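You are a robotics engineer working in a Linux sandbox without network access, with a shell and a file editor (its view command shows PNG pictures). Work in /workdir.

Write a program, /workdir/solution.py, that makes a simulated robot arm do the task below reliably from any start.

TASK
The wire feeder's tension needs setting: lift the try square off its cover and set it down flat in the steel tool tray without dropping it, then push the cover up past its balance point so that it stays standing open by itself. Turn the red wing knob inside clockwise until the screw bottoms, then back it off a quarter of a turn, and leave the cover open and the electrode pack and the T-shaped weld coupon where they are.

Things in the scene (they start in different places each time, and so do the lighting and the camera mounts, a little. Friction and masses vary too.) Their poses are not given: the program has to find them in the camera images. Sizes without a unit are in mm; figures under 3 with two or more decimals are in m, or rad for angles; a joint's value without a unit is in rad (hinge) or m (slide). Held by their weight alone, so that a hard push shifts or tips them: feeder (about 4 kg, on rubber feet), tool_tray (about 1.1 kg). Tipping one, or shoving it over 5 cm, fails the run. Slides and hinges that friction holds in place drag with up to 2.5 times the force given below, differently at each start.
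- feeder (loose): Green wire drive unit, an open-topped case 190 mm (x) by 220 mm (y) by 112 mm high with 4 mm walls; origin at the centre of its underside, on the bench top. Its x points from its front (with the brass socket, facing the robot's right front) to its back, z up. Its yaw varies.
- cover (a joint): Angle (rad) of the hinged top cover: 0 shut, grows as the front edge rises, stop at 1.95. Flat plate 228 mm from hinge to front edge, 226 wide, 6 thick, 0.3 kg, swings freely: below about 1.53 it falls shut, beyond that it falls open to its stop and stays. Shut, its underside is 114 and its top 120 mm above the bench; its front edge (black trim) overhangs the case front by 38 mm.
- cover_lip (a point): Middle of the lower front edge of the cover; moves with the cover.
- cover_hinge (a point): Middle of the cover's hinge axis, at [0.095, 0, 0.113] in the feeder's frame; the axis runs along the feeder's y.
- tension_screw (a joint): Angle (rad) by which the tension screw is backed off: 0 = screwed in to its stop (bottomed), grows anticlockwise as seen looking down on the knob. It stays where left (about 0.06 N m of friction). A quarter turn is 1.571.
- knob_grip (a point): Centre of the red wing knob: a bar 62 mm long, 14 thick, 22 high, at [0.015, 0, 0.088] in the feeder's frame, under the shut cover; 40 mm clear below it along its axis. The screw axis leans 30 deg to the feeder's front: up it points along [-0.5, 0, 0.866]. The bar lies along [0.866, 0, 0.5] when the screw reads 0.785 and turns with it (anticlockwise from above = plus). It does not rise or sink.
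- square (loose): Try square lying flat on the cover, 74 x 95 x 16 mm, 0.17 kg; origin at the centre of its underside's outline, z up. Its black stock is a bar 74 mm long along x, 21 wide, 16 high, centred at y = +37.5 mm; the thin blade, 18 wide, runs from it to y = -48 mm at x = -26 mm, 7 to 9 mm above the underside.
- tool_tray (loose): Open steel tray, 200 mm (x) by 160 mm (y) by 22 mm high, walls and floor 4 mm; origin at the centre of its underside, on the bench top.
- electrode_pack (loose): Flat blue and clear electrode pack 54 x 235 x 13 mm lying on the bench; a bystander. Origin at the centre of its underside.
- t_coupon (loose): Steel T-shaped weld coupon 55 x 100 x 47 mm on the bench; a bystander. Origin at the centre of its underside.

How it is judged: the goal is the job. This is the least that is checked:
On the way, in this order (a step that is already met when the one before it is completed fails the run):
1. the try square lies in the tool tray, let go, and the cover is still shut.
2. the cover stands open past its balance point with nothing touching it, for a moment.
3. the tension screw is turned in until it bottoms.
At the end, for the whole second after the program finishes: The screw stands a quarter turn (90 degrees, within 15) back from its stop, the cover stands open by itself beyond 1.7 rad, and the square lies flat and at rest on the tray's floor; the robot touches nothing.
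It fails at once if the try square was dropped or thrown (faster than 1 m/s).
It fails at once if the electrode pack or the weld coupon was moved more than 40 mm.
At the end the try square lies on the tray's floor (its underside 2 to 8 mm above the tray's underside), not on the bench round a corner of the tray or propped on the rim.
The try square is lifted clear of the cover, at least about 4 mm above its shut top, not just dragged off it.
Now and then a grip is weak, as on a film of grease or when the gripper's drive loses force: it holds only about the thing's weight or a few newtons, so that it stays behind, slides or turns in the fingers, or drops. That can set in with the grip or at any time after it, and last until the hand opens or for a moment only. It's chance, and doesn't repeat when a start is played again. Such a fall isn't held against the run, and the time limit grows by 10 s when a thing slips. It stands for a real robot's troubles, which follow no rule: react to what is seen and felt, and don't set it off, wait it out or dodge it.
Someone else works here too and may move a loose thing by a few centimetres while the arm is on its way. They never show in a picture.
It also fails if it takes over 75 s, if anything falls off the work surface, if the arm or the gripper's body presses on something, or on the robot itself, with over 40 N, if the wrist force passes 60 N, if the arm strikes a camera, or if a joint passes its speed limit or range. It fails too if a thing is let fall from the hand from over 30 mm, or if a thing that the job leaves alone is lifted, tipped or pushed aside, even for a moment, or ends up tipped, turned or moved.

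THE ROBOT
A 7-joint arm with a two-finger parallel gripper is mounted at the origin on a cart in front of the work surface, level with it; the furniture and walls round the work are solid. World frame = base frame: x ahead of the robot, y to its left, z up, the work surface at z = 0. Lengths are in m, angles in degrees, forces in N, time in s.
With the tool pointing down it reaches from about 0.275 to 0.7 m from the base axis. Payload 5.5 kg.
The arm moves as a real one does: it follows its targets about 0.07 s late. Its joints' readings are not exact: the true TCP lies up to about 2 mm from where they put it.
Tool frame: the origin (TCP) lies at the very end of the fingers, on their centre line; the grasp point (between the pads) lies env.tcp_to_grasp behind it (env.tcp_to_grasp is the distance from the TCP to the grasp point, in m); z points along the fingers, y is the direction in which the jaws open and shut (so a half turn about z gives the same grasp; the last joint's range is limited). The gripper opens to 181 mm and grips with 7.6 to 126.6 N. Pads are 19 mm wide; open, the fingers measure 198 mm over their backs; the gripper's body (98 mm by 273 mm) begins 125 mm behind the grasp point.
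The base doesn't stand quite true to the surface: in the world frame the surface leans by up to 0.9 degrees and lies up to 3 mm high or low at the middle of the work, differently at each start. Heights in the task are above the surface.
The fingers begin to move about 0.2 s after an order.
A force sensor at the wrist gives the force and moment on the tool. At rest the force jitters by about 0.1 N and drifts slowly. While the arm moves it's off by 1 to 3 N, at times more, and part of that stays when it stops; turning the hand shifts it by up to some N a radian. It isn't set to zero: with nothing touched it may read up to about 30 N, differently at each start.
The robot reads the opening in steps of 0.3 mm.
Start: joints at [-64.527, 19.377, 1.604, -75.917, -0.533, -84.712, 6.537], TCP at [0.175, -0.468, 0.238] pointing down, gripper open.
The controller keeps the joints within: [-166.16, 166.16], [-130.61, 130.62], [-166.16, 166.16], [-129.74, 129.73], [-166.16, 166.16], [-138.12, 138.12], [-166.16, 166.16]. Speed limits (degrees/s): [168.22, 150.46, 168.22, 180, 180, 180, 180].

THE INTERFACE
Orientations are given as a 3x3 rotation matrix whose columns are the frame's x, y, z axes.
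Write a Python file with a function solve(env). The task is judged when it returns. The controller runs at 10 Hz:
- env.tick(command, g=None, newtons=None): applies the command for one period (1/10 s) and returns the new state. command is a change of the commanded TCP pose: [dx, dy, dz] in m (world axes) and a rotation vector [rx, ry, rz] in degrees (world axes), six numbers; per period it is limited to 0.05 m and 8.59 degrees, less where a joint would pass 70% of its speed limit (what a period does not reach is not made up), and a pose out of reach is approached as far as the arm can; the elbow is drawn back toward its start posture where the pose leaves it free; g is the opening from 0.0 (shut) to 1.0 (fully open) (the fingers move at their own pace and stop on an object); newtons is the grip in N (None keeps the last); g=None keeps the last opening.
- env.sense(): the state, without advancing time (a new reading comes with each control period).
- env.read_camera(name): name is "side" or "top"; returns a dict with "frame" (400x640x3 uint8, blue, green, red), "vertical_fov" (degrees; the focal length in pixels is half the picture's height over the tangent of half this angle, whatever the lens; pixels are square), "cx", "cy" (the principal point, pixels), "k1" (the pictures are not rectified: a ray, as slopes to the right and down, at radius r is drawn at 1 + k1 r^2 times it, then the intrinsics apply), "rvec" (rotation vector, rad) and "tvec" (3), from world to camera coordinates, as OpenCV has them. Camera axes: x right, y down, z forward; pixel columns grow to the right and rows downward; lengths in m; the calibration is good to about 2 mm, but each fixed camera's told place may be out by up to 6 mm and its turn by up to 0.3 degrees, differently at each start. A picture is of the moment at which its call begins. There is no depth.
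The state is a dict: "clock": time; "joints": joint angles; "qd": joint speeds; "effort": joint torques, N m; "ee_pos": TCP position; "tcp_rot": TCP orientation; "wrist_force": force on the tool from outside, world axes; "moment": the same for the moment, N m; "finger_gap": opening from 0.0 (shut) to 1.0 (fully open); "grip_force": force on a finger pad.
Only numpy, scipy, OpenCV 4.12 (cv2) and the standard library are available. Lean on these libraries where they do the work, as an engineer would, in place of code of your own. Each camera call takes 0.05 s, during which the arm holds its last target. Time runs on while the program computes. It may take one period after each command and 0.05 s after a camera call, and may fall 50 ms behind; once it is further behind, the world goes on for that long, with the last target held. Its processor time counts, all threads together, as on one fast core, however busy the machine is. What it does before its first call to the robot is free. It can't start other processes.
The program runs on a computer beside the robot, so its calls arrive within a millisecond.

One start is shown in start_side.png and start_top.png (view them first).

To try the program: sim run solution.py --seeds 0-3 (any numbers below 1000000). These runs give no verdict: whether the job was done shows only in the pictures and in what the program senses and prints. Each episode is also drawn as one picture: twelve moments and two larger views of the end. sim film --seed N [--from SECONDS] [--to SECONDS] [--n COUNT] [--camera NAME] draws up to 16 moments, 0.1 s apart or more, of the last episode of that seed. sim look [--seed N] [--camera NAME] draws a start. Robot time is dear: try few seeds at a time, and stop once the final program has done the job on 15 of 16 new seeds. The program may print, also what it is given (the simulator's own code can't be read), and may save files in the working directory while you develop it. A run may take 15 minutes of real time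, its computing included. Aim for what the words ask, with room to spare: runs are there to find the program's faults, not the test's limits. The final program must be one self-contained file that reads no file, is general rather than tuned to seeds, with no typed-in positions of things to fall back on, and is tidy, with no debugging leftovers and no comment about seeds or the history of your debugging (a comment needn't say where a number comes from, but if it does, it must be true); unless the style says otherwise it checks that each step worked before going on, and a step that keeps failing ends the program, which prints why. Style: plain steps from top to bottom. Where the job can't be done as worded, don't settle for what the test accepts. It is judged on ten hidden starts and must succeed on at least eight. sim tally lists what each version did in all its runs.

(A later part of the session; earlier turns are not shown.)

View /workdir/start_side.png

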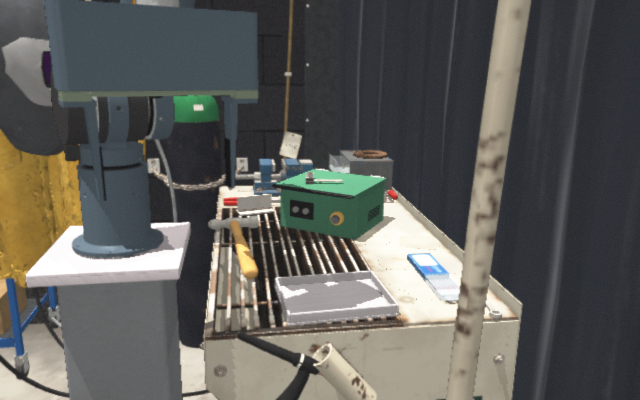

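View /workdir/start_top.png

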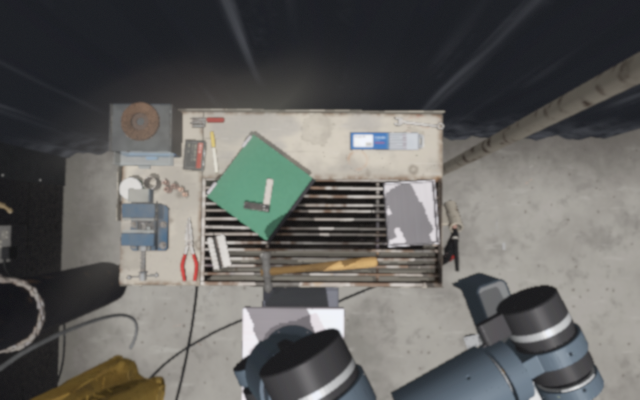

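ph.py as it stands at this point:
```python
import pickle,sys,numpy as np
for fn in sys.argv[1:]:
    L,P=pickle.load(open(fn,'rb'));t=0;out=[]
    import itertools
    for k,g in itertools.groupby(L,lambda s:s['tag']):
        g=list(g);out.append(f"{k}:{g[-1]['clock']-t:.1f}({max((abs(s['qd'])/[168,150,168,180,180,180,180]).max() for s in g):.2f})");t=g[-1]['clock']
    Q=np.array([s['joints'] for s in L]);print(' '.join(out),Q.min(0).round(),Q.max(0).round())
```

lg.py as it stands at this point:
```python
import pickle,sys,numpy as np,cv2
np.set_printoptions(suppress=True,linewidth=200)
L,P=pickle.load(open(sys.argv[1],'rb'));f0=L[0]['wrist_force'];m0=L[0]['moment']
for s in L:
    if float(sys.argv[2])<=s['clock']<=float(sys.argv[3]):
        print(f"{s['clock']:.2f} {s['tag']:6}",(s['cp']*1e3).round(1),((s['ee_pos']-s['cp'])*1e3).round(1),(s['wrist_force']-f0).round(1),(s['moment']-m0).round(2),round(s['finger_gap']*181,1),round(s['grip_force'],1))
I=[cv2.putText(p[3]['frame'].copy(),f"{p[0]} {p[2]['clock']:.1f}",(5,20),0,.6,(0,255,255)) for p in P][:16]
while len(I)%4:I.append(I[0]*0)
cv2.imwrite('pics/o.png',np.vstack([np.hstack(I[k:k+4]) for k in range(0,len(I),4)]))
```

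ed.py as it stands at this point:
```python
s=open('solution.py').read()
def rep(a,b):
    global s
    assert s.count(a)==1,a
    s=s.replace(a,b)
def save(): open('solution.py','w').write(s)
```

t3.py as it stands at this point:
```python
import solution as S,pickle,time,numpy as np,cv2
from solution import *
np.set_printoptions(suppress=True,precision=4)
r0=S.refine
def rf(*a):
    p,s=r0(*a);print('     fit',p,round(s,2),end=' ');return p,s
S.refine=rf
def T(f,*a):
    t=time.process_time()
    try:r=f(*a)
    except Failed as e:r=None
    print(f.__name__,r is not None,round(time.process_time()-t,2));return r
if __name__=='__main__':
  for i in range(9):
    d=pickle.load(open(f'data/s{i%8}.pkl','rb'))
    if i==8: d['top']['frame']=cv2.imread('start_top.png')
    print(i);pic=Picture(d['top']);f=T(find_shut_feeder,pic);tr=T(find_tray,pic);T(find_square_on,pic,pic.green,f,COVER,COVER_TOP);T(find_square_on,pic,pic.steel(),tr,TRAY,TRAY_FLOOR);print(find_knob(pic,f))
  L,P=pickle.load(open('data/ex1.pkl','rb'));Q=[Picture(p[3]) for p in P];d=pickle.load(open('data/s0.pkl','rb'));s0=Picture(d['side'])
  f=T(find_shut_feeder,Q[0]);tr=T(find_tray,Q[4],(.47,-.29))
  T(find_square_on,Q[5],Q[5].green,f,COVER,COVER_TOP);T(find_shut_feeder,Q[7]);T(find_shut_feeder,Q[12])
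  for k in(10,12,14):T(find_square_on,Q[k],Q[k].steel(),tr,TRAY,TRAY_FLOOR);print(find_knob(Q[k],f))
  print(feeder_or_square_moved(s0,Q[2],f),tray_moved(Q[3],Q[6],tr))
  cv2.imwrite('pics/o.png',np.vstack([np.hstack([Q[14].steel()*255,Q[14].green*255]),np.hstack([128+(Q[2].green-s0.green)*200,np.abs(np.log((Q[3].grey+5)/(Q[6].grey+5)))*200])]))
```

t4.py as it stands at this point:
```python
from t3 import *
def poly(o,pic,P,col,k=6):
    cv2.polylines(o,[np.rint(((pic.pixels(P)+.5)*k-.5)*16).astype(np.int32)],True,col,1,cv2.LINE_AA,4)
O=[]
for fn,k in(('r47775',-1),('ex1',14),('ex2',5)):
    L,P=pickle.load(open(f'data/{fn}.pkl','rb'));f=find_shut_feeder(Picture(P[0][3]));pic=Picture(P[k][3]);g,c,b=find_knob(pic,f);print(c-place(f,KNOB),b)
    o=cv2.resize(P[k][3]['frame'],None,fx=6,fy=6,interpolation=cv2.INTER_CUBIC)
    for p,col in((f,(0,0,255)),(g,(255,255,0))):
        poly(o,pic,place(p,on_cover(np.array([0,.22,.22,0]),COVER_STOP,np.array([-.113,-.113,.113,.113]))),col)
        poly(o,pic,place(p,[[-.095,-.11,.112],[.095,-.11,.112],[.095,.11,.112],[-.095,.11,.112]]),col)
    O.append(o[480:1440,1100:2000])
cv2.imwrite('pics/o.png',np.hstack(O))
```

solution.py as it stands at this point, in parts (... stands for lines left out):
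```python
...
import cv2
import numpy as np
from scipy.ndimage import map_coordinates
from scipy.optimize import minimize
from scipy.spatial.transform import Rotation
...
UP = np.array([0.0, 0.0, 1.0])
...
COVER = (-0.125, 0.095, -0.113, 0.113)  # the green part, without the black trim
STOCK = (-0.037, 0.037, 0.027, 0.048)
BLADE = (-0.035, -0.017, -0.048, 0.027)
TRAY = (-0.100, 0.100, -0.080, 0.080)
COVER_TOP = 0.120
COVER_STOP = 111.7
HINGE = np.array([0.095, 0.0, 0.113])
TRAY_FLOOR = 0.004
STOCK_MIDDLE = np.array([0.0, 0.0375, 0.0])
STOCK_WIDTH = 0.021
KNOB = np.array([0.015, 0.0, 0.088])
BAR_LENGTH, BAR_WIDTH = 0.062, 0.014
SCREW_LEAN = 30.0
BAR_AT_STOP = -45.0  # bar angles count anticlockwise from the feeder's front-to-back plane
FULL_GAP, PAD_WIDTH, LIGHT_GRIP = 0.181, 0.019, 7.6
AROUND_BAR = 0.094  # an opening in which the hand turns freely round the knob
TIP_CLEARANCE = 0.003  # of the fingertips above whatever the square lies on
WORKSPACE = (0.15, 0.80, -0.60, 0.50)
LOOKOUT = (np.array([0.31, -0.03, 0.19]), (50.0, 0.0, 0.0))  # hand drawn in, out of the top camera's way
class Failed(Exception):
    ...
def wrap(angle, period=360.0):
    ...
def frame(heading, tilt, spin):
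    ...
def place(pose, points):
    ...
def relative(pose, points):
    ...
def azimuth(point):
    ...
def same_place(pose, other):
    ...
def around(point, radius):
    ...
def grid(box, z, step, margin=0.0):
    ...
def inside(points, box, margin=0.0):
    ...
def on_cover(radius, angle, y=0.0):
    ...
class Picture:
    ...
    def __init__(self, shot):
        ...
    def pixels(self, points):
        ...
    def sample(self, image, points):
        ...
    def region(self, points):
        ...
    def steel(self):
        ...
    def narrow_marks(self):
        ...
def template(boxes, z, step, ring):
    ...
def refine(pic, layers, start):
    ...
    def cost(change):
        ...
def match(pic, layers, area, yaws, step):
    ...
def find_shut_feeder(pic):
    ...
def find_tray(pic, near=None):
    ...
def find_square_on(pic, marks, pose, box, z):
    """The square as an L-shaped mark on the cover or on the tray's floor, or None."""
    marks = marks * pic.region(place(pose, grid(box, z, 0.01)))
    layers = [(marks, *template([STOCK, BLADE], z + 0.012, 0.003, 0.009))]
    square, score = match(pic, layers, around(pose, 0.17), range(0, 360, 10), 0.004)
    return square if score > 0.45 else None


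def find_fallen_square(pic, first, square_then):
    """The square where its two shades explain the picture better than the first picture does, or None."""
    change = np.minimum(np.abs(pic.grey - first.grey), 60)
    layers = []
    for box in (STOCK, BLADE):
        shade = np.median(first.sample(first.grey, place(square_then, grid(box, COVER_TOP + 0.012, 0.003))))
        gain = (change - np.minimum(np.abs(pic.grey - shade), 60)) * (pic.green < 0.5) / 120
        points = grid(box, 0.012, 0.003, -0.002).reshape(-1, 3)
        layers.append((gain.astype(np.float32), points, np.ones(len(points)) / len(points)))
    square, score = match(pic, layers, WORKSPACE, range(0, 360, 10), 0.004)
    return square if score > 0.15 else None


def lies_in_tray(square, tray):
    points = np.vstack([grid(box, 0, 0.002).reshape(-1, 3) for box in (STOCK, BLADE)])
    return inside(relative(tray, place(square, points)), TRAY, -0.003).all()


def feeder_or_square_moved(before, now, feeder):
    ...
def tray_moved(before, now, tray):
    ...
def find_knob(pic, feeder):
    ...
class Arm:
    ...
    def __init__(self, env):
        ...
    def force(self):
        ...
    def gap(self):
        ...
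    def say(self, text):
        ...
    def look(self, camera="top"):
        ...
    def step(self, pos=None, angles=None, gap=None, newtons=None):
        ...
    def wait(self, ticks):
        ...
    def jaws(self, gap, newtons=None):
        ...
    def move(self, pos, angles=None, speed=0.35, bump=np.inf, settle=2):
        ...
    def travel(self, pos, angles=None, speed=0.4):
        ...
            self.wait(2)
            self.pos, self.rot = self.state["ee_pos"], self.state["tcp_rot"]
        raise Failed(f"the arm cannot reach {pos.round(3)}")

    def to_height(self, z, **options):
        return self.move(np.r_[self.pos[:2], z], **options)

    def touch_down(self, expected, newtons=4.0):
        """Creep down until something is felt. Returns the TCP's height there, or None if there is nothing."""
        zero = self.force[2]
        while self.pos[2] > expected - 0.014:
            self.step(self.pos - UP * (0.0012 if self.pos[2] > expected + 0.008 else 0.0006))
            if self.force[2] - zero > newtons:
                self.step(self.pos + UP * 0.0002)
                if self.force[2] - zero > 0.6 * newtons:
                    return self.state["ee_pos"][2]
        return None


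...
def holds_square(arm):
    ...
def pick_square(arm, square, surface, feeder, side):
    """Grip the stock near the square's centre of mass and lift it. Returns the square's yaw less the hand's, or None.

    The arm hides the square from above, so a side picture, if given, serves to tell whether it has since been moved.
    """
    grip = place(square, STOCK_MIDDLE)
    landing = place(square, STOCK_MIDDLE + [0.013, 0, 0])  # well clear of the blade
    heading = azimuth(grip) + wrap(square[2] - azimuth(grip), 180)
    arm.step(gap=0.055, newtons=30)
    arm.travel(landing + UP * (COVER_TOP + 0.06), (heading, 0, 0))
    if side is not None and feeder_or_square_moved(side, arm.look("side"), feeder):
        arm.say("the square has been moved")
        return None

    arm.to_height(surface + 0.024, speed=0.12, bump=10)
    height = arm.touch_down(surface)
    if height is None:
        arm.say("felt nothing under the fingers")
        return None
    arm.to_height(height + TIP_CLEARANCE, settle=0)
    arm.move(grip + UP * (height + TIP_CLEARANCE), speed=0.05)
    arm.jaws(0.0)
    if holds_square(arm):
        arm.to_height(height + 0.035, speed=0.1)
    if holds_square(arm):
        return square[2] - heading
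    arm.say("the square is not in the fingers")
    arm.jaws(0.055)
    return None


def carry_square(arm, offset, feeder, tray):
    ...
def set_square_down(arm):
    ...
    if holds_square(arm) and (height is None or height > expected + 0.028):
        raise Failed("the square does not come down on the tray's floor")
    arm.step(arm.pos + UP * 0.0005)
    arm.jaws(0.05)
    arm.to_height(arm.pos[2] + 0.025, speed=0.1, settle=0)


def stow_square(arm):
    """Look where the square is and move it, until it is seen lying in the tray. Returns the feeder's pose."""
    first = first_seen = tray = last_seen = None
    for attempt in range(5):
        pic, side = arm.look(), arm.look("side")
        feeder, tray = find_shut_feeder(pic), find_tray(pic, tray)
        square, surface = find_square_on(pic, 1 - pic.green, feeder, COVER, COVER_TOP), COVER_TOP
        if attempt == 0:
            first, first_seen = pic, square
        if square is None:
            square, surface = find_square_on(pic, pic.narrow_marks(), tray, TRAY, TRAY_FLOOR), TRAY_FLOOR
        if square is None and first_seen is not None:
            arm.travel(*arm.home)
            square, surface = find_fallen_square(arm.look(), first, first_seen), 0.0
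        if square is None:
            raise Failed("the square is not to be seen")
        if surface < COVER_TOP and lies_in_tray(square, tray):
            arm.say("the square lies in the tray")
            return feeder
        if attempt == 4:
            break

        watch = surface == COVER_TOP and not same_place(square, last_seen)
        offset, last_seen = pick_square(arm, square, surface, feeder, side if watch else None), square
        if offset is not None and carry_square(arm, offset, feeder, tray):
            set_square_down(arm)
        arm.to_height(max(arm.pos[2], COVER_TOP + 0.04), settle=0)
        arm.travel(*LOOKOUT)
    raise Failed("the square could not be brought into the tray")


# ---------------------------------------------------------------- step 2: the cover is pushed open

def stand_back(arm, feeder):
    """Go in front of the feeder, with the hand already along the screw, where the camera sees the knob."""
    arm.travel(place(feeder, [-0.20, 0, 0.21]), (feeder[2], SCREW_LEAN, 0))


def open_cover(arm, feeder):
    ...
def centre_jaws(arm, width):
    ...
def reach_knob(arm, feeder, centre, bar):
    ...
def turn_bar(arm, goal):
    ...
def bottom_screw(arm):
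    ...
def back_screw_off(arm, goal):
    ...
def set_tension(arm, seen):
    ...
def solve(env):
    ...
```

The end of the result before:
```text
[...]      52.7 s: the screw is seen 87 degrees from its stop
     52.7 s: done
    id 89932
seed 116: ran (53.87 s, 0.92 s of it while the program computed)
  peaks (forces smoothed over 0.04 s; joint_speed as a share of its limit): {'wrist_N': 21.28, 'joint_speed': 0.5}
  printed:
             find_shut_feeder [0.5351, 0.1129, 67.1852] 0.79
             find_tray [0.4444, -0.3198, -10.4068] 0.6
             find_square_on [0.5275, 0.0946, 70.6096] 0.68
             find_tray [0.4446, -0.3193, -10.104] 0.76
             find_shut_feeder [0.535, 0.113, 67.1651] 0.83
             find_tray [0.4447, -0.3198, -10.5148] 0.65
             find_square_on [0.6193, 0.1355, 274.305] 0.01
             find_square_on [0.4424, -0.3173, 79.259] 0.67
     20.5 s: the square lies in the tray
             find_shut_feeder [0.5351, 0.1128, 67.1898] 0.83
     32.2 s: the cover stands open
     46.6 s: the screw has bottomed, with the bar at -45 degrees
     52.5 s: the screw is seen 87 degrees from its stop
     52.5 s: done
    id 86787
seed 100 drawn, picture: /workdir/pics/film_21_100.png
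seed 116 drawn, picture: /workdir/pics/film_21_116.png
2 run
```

```bash
cd /workdir; python3 ph.py data/r31849.pkl; python3 lg.py data/r51298.pkl 21 29 | cut -c1-130 | awk 'NR%2==0 || NR>45'
```

View /workdir/pics/o.png

```text
pick_square:9.2(0.37) carry_square:6.3(0.48) stow_square:5.0(0.41) pick_square:9.4(0.47) carry_square:4.9(0.24) set_square_down:5.0(0.06) stow_square:3.8(0.34) open_cover:10.0(0.50) stand_back:1.7(0.18) reach_knob:4.9(0.48) centre_jaws:2.1(0.03) reach_knob:2.1(0.39) centre_jaws:2.2(0.03) turn_bar:6.3(0.21) set_tension:0.9(0.14) stand_back:1.2(0.24) [ -65.   -6.  -25. -113.   -6.  -85. -136.] [  6.  41.  16. -65.  45. -47. 108.]
21.14 pick_square [ 511.2 -413.9  176.8] [1.3 0.6 2.6] [-2.5 -1.5  0.5] [ 0.05 -0.05  0.05] 55.0 0.0
21.34 pick_square [ 511.2 -413.9  167.6] [ 0.2 -0.1  4.1] [-2.8 -1.5  0.9] [ 0.03 -0.06  0.05] 55.0 0.0
21.54 pick_square [ 511.2 -413.9  153.1] [ 0.1 -0.3  5.1] [-2.4 -1.2  1.2] [ 0.04 -0.05  0.04] 55.0 0.0
21.74 pick_square [ 511.2 -413.9  134.4] [ 0.5 -0.5  7.7] [-2.1 -2.   0.3] [ 0.02 -0.06  0.04] 55.0 0.0
21.94 pick_square [ 511.2 -413.9  113.1] [ 0.9 -0.9 10. ] [-2.9 -1.4  0.8] [ 0.02 -0.07  0.04] 55.0 0.0
22.14 pick_square [ 511.2 -413.9   90.9] [ 0.1 -0.3  7. ] [-3.  -1.2 -0.6] [ 0.02 -0.05  0.04] 55.0 0.0
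22.34 pick_square [ 511.2 -413.9   69.6] [ 0.  -0.3  6.1] [-2.8 -2.4 -0.2] [ 0.04 -0.06  0.03] 55.0 0.0
22.54 pick_square [ 511.2 -413.9   50.9] [ 0.  -0.2  5.2] [-2.1 -1.9 -0.2] [ 0.   -0.05  0.03] 55.0 0.0
22.74 pick_square [ 511.2 -413.9   36.4] [-0.  -0.2  3.8] [-1.6 -1.2  0.7] [ 0.04 -0.04  0.04] 55.0 0.0
22.94 pick_square [ 511.2 -413.9   27.2] [-0.1 -0.2  2.3] [-2.3 -1.8 -0.5] [ 0.03 -0.06  0.05] 55.0 0.0
23.14 pick_square [ 511.2 -413.9   24. ] [-0.  -0.2  0.6] [-2.5 -1.5  0.2] [ 0.03 -0.06  0.05] 55.0 0.0
23.34 pick_square [ 511.2 -413.9   24. ] [-0.2 -0.1 -0.4] [-2.3 -1.7  0.6] [ 0.02 -0.06  0.05] 55.0 0.0
23.54 pick_square [ 511.2 -413.9   21.6] [-0.2 -0.2  0.4] [-2.4 -1.6  0.3] [ 0.03 -0.06  0.06] 55.0 0.0
23.74 pick_square [ 511.2 -413.9   19.2] [ 0.1 -0.3  1.1] [-2.2 -1.7  0.7] [ 0.02 -0.06  0.04] 55.0 0.0
23.94 pick_square [ 511.2 -413.9   16.8] [ 0.4 -0.5  1.9] [-2.7 -1.9  0.5] [ 0.02 -0.04  0.04] 55.0 0.0
24.14 pick_square [ 511.2 -413.9   14.4] [ 0.5 -0.6  2.2] [-2.  -1.4  0.7] [ 0.02 -0.05  0.04] 55.0 0.0
24.34 pick_square [ 511.2 -413.9   12. ] [ 0.1 -0.4  1.2] [-2.4 -1.5  0.1] [ 0.02 -0.05  0.05] 55.0 0.0
24.54 pick_square [ 511.2 -413.9    9.6] [ 0.1 -0.3  1.1] [-2.2 -1.9 -0.3] [ 0.03 -0.07  0.04] 55.0 0.0
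24.74 pick_square [ 511.2 -413.9    7.2] [ 0.1 -0.3  1.1] [-2.  -2.   0.6] [ 0.04 -0.06  0.04] 55.0 0.0
24.94 pick_square [ 511.2 -413.9    6. ] [ 0.  -0.3  0.7] [-2.1 -1.9  0.2] [ 0.03 -0.05  0.04] 55.0 0.0
25.14 pick_square [ 511.2 -413.9    4.8] [ 0.1 -0.3  0.8] [-2.4 -1.5  0.5] [ 0.03 -0.04  0.05] 55.0 0.0
25.34 pick_square [ 511.2 -413.9    3.6] [ 0.1 -0.3  0.8] [-2.1 -1.5  0.2] [ 0.03 -0.05  0.04] 55.0 0.0
25.54 pick_square [ 511.2 -413.9    2.4] [ 0.1 -0.3  0.7] [-2.3 -1.4 -0.2] [ 0.01 -0.05  0.04] 55.0 0.0
25.64 pick_square [ 511.2 -413.9    1.8] [ 0.1 -0.3  0.8] [-2.5 -1.2 -0.1] [ 0.01 -0.06  0.04] 55.0 0.0
25.74 pick_square [ 511.2 -413.9    1.2] [ 0.1 -0.3  0.8] [-2.2 -1.5 -0.2] [ 0.03 -0.05  0.04] 55.0 0.0
25.84 pick_square [ 511.2 -413.9    0.6] [ 0.1 -0.3  0.8] [-2.1 -1.9 -0.2] [ 0.04 -0.05  0.05] 55.0 0.0
25.94 pick_square [ 511.2 -413.9   -0. ] [ 0.1 -0.3  0.8] [-2.3 -1.9  0.1] [ 0.03 -0.04  0.04] 55.0 0.0
26.04 pick_square [ 511.2 -413.9   -0.6] [ 0.1 -0.3  0.8] [-2.3 -1.6 -0. ] [ 0.03 -0.06  0.05] 55.0 0.0
26.14 pick_square [ 511.2 -413.9   -1.2] [ 0.1 -0.3  0.8] [-2.3 -1.8 -0.1] [ 0.02 -0.06  0.04] 55.0 0.0
26.24 pick_square [ 511.2 -413.9   -1.8] [ 0.  -0.3  0.8] [-2.6 -1.6  0. ] [ 0.04 -0.06  0.04] 55.0 0.0
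26.34 pick_square [ 511.2 -413.9   -2.4] [ 0.1 -0.3  0.8] [-2.2 -1.6  0.2] [ 0.02 -0.05  0.03] 55.0 0.0
26.44 pick_square [ 511.2 -413.9   -3. ] [ 0.1 -0.3  0.8] [-2.  -1.4  0.1] [ 0.02 -0.06  0.04] 55.0 0.0
26.54 pick_square [ 511.2 -413.9   -3.6] [ 0.1 -0.3  0.9] [-1.7  0.8 12.7] [ 0.66  0.33 -0.03] 55.0 6.5
26.64 pick_square [ 511.2 -413.9   -3.4] [ 0.1 -0.3  0.7] [-3.3  1.9 16.1] [ 1.09  0.9  -0.07] 55.0 8.0
26.74 pick_square [ 511.2 -413.9   -1.5] [ 0.1 -0.3 -1.2] [-5.7  3.8 20.1] [ 1.61  1.71 -0.14] 55.0 10.0
26.84 pick_square [ 511.2 -413.9    0.3] [ 0.1 -0.4 -3. ] [-3.2  1.8 21.7] [ 1.11  1.04 -0.08] 55.0 10.7
26.94 pick_square [ 511.2 -413.     0.3] [ 0.1 -1.1 -3.1] [-3.4  0.5 22. ] [ 0.66  1.14 -0.02] 55.0 11.0
27.04 pick_square [ 511.2 -410.6    0.3] [-0.  -3.4 -3. ] [  7.9 -11.2  14.9] [-2.65 -2.37  0.33] 55.0 7.4
27.14 pick_square [ 511.2 -407.4    0.3] [-0.7 -5.8 -3. ] [  3.  -14.9  14.4] [-3.57 -1.1   0.43] 55.0 7.4
27.24 pick_square [ 511.2 -404.1    0.3] [-1.5 -6.1 -3. ] [ -0.4 -14.7  13. ] [-3.69 -0.06  0.47] 55.0 6.8
27.34 pick_square [ 511.2 -401.8    0.3] [-1.6 -5.1 -3. ] [ -2.3 -14.9  13. ] [-3.51  0.44  0.47] 55.0 6.4
27.44 pick_square [ 511.2 -400.9    0.3] [-1.6 -3.8 -3. ] [ -2.7 -13.6  11.8] [-3.25  0.48  0.43] 55.0 5.9
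27.54 pick_square [ 511.2 -400.9    0.3] [-1.6 -3.3 -3. ] [ -3.3 -14.1  13. ] [-3.5   0.59  0.46] 55.0 6.5
27.64 pick_square [ 511.2 -400.9    0.3] [-1.6 -3.4 -3. ] [ -3.4 -14.5  13.2] [-3.57  0.65  0.47] 55.0 6.6
27.74 pick_square [ 511.2 -400.9    0.3] [-1.6 -3.4 -3. ] [ -3.3 -14.6  13. ] [-3.64  0.64  0.47] 55.0 6.5
27.84 pick_square [ 511.2 -400.9    0.3] [-1.5 -3.4 -3. ] [ -3.3 -14.8  12.9] [-3.69  0.63  0.47] 55.0 6.5
27.94 pick_square [ 511.2 -400.9    0.3] [-4.3 -2.9 -3.2] [-5.3 -7.1 39.4] [-1.71  0.73  0.01] 42.7 19.1
28.04 pick_square [ 511.2 -400.9    0.3] [-1.6 -3.3 -3.2] [-1.9 -1.   1. ] [ 0.07 -0.27  0.04] 21.0 0.5
28.14 pick_square [ 511.2 -400.9    0.3] [-2.2 -3.4 -3.1] [-16.2  -2.7  17.6] [-0.25  4.06  0.07] 3.7 8.8
28.24 pick_square [ 511.2 -400.9    0.3] [-2.3 -3.3 -3.1] [-16.4  -1.8  18. ] [-0.05  4.09  0.06] 0.7 9.1
28.34 pick_square [ 511.2 -400.9    0.3] [-2.3 -3.3 -3.1] [-16.4  -1.7  18.1] [-0.02  4.11  0.07] 0.3 9.1
28.44 pick_square [ 511.2 -400.9    0.3] [-2.3 -3.3 -3.1] [-16.4  -1.9  18. ] [-0.05  4.1   0.05] 0.3 9.1
28.54 pick_square [ 511.2 -400.9    0.3] [-2.4 -3.3 -3.1] [-12.3  -4.6  24.1] [-0.85  2.93  0.06] 0.3 12.1
28.64 pick_square [ 511.2 -400.9    0.3] [-1.2 -3.4 -3.1] [ 7.5 -1.1 14.1] [-0.02 -2.82  0.04] 13.7 6.8
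28.74 pick_square [ 511.2 -400.9    0.3] [-4.7 -3.1 -3.2] [-52.2  -9.4  46.3] [-1.87 12.59 -0.06] 34.3 24.1
```

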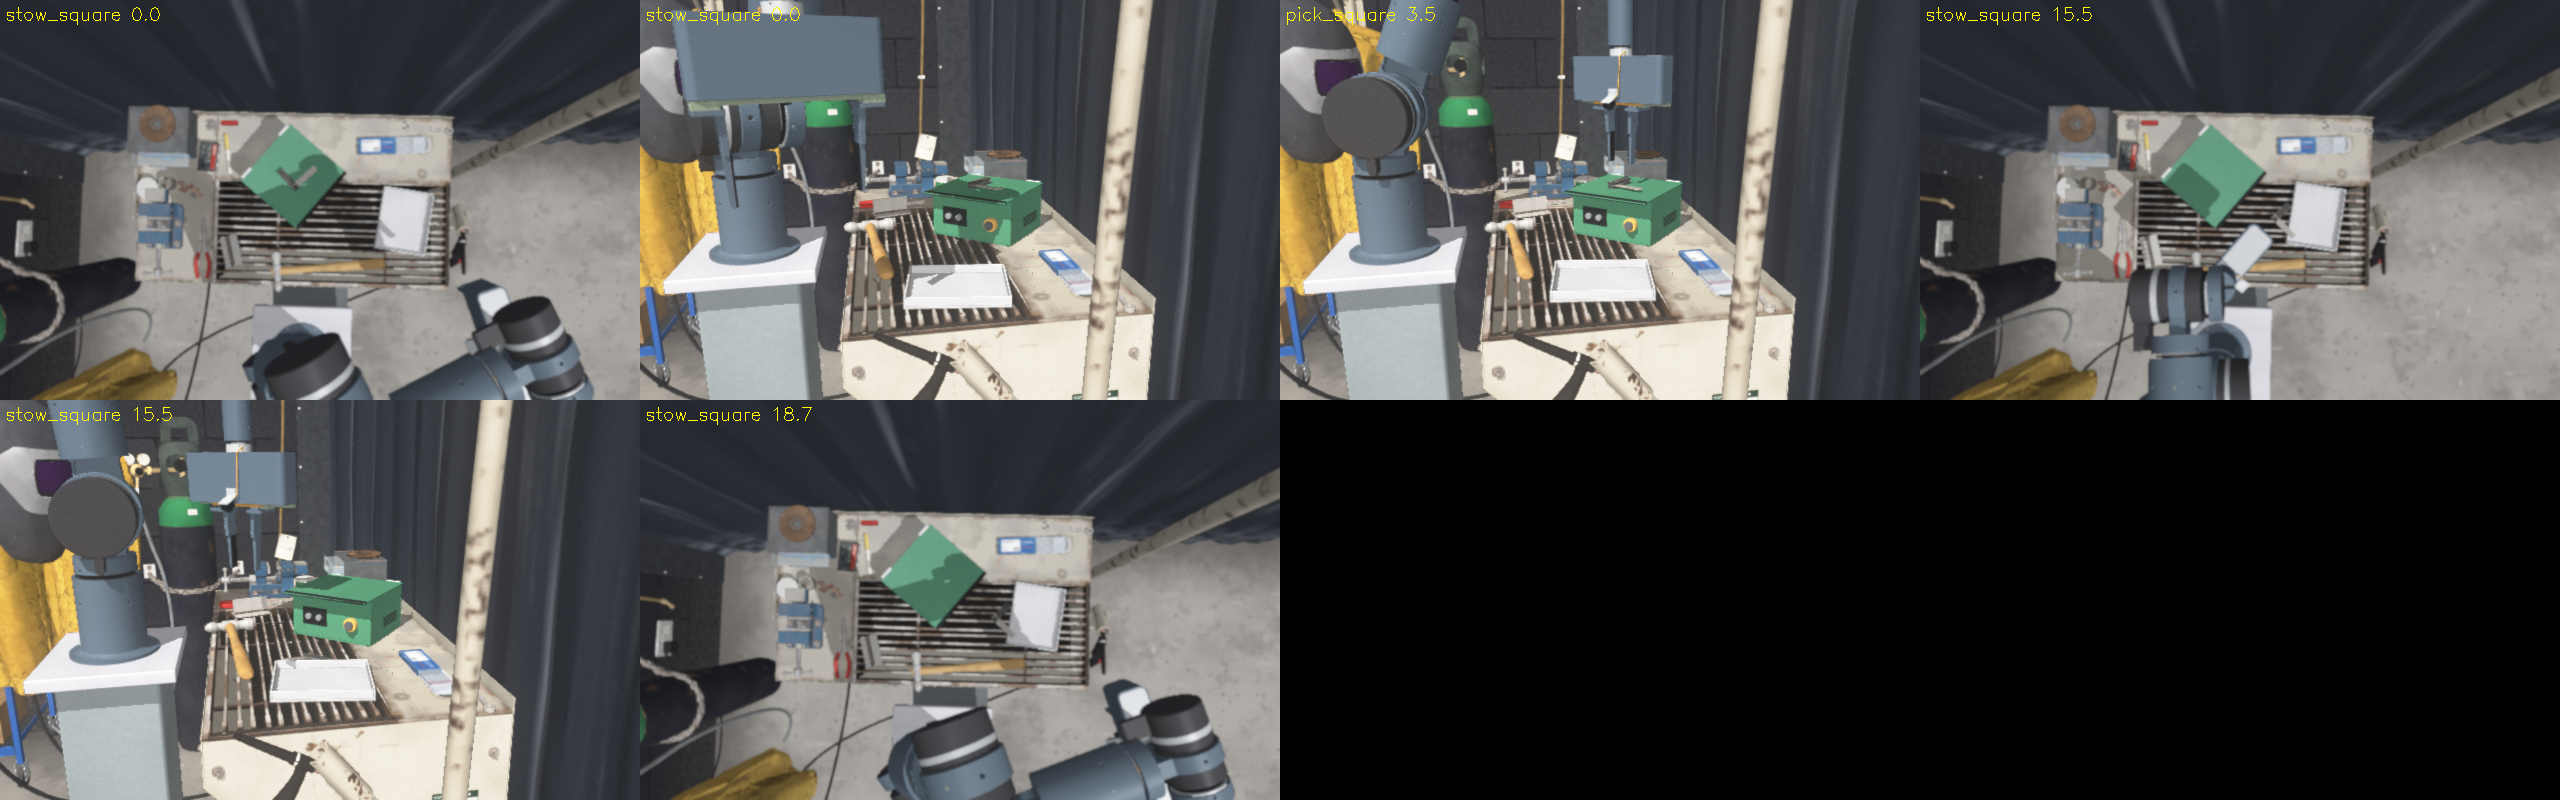

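```bash
cd /workdir; python3 - <<'E'
from ed import *
import ed
a=ed.s.index("def find_fallen_square");b=ed.s.index("def lies_in_tray")
ed.s=ed.s[:a]+'''def find_fallen_square(pic, first, feeder, tray):
    """The square between feeder and tray, where its two shades explain what is new since the first picture, or None."""
    then, now = (pic.region(place(pose, grid(TRAY, 0.015, 0.005, 0.003))) for pose in (find_tray(first), tray))
    shifted = cv2.dilate(cv2.morphologyEx(np.abs(now - then), cv2.MORPH_OPEN, np.ones((2, 2))), np.ones((5, 5)))
    usable = (shifted == 0) & (np.maximum(pic.green, first.green) < 0.5)
    change = np.minimum(np.abs(pic.grey - first.grey), 60)
    lit_steel = np.percentile(pic.grey[now > 0], 90)
    layers = []
    for box, shade in ((STOCK, 0.42), (BLADE, 0.93)):
        misfit = np.min([np.abs(pic.grey - lit_steel * shade * light) for light in (1.0, 0.62)], 0)  # lit or in shadow
        points = grid(box, 0.012, 0.003, -0.002).reshape(-1, 3)
        gain = ((change - np.minimum(misfit, 60)) * usable / 120).astype(np.float32)
        layers.append((gain, points, np.ones(len(points)) / len(points)))
    xs, ys = np.sort([feeder[:2], tray[:2]], 0).T
    square, score = match(pic, layers, (xs[0] - 0.15, xs[1] + 0.12, ys[0] - 0.12, ys[1] + 0.1), range(0, 360, 10), 0.004)
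    return square if score > 0.12 else None


'''+ed.s[b:]
rep('''    if height is None:
        arm.say("felt nothing under the fingers")
        return None
    arm.to_height(height + TIP_CLEARANCE, settle=0)
''','''    height = surface if height is None else max(height, surface - 0.004)  # a finger may find a gap in the grate
    arm.ease_up(height + TIP_CLEARANCE)
''')
rep('''    def touch_down(''','''    def ease_up(self, z):
        """Rise a few millimetres. Joint friction can swallow so small an order, so ask for more until the hand follows."""
        for _ in range(12):
            self.step(self.pos + UP * 0.002)
            if self.state["ee_pos"][2] > z - 0.0015:
                break
        self.step(np.r_[self.pos[:2], z])

    def touch_down(''')
a=ed.s.index("def stow_square");b=ed.s.index("# ---------------------------------------------------------------- step 2")
ed.s=ed.s[:a]+'''def stow_square(arm):
    """Look where the square is and move it, until it is seen lying in the tray. Returns the feeder's pose."""
    first = arm.look()
    tray = last_seen = None
    for tries_left in range(4, -1, -1):
        pic, side = arm.look(), arm.look("side")
        feeder, tray = find_shut_feeder(pic), find_tray(pic, tray)
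        square, surface = find_square_on(pic, 1 - pic.green, feeder, COVER, COVER_TOP), COVER_TOP
        if square is None:
            square, surface = find_square_on(pic, pic.narrow_marks(), tray, TRAY, TRAY_FLOOR), TRAY_FLOOR
        if square is None:
            arm.travel(*arm.home)  # so that the shadows fall as in the first picture
            square, surface = find_fallen_square(arm.look(), first, feeder, tray), 0.0
        if square is None:
            raise Failed("the square is not to be seen")
        if surface < COVER_TOP and lies_in_tray(square, tray):
            arm.say("the square lies in the tray")
            return feeder
        if not tries_left:
            raise Failed("the square could not be brought into the tray")

        watch = surface == COVER_TOP and not same_place(square, last_seen)
        offset, last_seen = pick_square(arm, square, surface, feeder, side if watch else None), square
        dropped = offset is not None and not carry_square(arm, offset, feeder, tray)
        if offset is not None and not dropped:
            set_square_down(arm)
        arm.to_height(max(arm.pos[2], COVER_TOP + 0.04), settle=0)
        arm.travel(*(arm.home if dropped else LOOKOUT))


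'''+ed.s[b:]
save()
E
cat > t7.py <<'E'
from t3 import *
import sys
O=[]
for fn in sys.argv[1:]:
    L,P=pickle.load(open(f'data/{fn}.pkl','rb'));first=Picture(P[0][3])
    k=[i for i,p in enumerate(P) if p[1]=='top' and p[2]['clock']>5 and p[2]['ee_pos'][0]<.2][0]
    pic=Picture(P[k][3]);f=find_shut_feeder(pic);tr=find_tray(pic);s=T(find_fallen_square,pic,first,f,tr)
    o=cv2.resize(P[k][3]['frame'],None,fx=6,fy=6,interpolation=cv2.INTER_CUBIC);O.append(o[900:1600,1800:2700].copy())
    for box in (STOCK,BLADE) if s is not None else ():
        Q=place(s,[[box[0],box[2],.012],[box[1],box[2],.012],[box[1],box[3],.012],[box[0],box[3],.012]])
        cv2.polylines(o,[np.rint((pic.pixels(Q)+.5)*6).astype(np.int32)],True,(0,0,255))
    O[-1]=np.vstack([O[-1],o[900:1600,1800:2700]])
cv2.imwrite('pics/o.png',np.hstack(O))
E
python3 t7.py r51298 r31849
```

View /workdir/pics/o.png

```text
     fit [ 0.5687  0.0475 50.1992] 0.87      fit [ 0.4454 -0.2925 -8.1954] 0.78      fit [ 0.4326 -0.3155 -7.8332] 0.75      fit [  0.4289  -0.204  315.521 ] 0.36 find_fallen_square True 0.52
     fit [ 0.5372  0.0418 58.51  ] 0.88      fit [ 0.444  -0.3578 -0.5575] 0.7      fit [ 0.444  -0.3579 -0.6867] 0.69      fit [  0.3776  -0.1858 252.2662] 0.63 find_fallen_square True 0.5
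```

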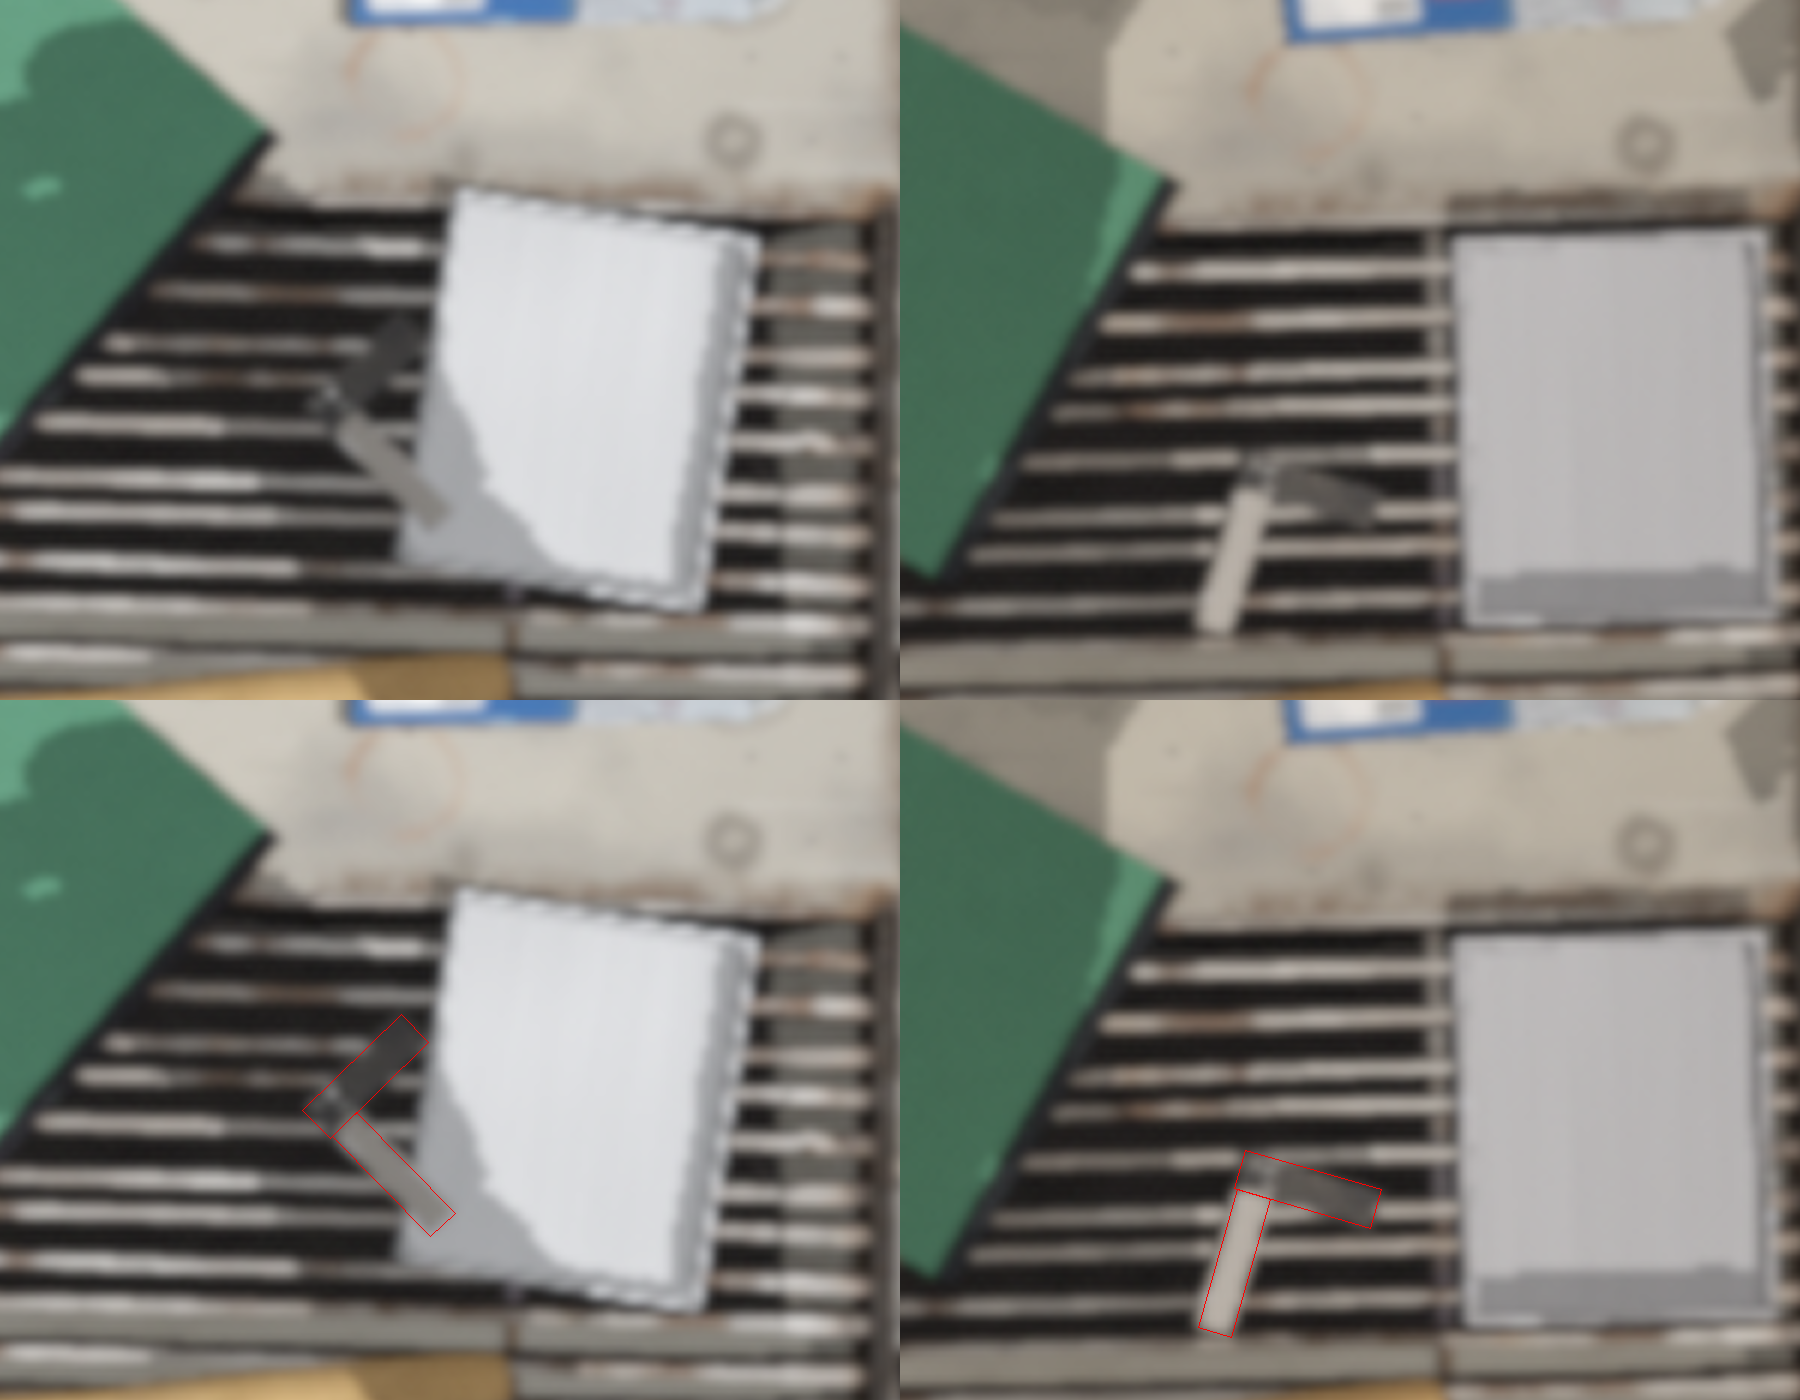

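```bash
cd /workdir; python3 - <<'E'
from ed import *
rep("arm.to_height(surface + 0.024, speed=0.12, bump=10)","arm.to_height(max(surface + 0.024, 0.03), speed=0.15, bump=10)  # just above the stock, or the tray's rim")
save()
E
cat > weak.py <<'E'

_jaws=Arm.jaws; _k=[0]
def jaws(self,gap,newtons=None):
    if sys._getframe(1).f_code.co_name=='turn_bar':
        _k[0]+=1
        if _k[0] in (1,3): newtons=7.6
    _jaws(self,gap,newtons)
Arm.jaws=jaws
E
cat solution.py harness.py > dev.py; cat dev.py drop.py > devdrop.py; cat dev.py weak.py > devweak.py; sim run devdrop.py --seeds 117; sim run devweak.py --seeds 5
```

```text
seed 117: ran (60.33 s, 2.03 s of it while the program computed)
  peaks (forces smoothed over 0.04 s; joint_speed as a share of its limit): {'wrist_N': 25.81, 'joint_speed': 0.33}; upsets: ['tool_tray was moved 29 mm at 1.4 s']
  printed:
             find_shut_feeder [0.5688, 0.0474, 50.288] 0.82
             find_tray [0.4326, -0.3155, -7.9277] 0.75
             find_square_on [0.5725, 0.0189, 42.5278] 0.72
     13.4 s: TEST: left it
             find_shut_feeder [0.5687, 0.0476, 50.2674] 0.87
             find_tray [0.4454, -0.2926, -8.128] 0.78
             find_square_on [0.7199, 0.0765, 76.7751] 0.02
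             find_square_on [0.3938, -0.2536, 351.2721] 0.09
             find_tray [0.4326, -0.3155, -7.8332] 0.75
             find_fallen_square [0.4291, -0.2051, 316.8133] 0.34
     24.0 s: the square is not in the fingers
             find_shut_feeder [0.5687, 0.0471, 50.3077] 0.87
             find_tray [0.4415, -0.2913, -6.3963] 0.77
             find_square_on [0.5876, 0.2007, 167.6675] 0.01
             find_square_on [0.3836, -0.2527, 349.8561] 0.07
             find_tray [0.4326, -0.3155, -7.8332] 0.75
             find_fallen_square [0.4282, -0.2042, 314.8754] 0.35
     37.9 s: the square is not in the fingers
             find_shut_feeder [0.5687, 0.0471, 50.3077] 0.87
             find_tray [0.4405, -0.2908, -5.233] 0.76
             find_square_on [0.5855, 0.2008, 166.625] 0.01
             find_square_on [0.3868, -0.3305, 83.8094] 0.06
             find_tray [0.4326, -0.3155, -7.8332] 0.75
             find_fallen_square [0.4285, -0.2006, 311.1885] 0.38
     51.9 s: the square is not in the fingers
             find_shut_feeder [0.5687, 0.0471, 50.3077] 0.86
             find_tray [0.4396, -0.2912, -4.4734] 0.75
             find_square_on [0.5855, 0.2008, 166.625] 0.01
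             find_square_on [0.3875, -0.3315, 88.6956] 0.06
             find_tray [0.4326, -0.3155, -7.8332] 0.75
             find_fallen_square [0.4263, -0.1993, 310.4447] 0.42
     58.7 s: giving up: the square could not be brought into the tray
    id 51298
seed 117 drawn, picture: /workdir/pics/film_22_117.png
1 run
seed 5: ran (59.1 s, 0.35 s of it while the program computed)
  peaks (forces smoothed over 0.04 s; joint_speed as a share of its limit): {'wrist_N': 28.76, 'joint_speed': 0.48}
  printed:
             find_shut_feeder [0.5681, 0.1019, 48.0259] 0.85
             find_tray [0.4234, -0.2799, -10.2043] 0.82
             find_square_on [0.5541, 0.0631, 17.0093] 0.73
             find_tray [0.4234, -0.2796, -10.2697] 0.86
             find_shut_feeder [0.568, 0.102, 48.002] 0.9
             find_tray [0.4229, -0.2801, -10.4595] 0.82
             find_square_on [0.5403, 0.1971, 322.5695] 0.01
             find_square_on [0.4248, -0.2767, 79.0181] 0.74
     20.8 s: the square lies in the tray
             find_shut_feeder [0.5681, 0.102, 48.0125] 0.9
     32.5 s: the cover stands open
     47.3 s: the knob did not follow: gripping it afresh
     48.5 s: the screw has bottomed, with the bar at -46 degrees
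     52.2 s: the knob did not follow: gripping it afresh
     53.6 s: the knob did not follow: gripping it afresh
     55.0 s: the knob did not follow: gripping it afresh
     56.4 s: the knob did not follow: gripping it afresh
     57.8 s: the knob did not follow: gripping it afresh
     57.8 s: giving up: the screw cannot be backed off
    id 48314
seed 5 drawn, picture: /workdir/pics/film_23_5.png
1 run
```

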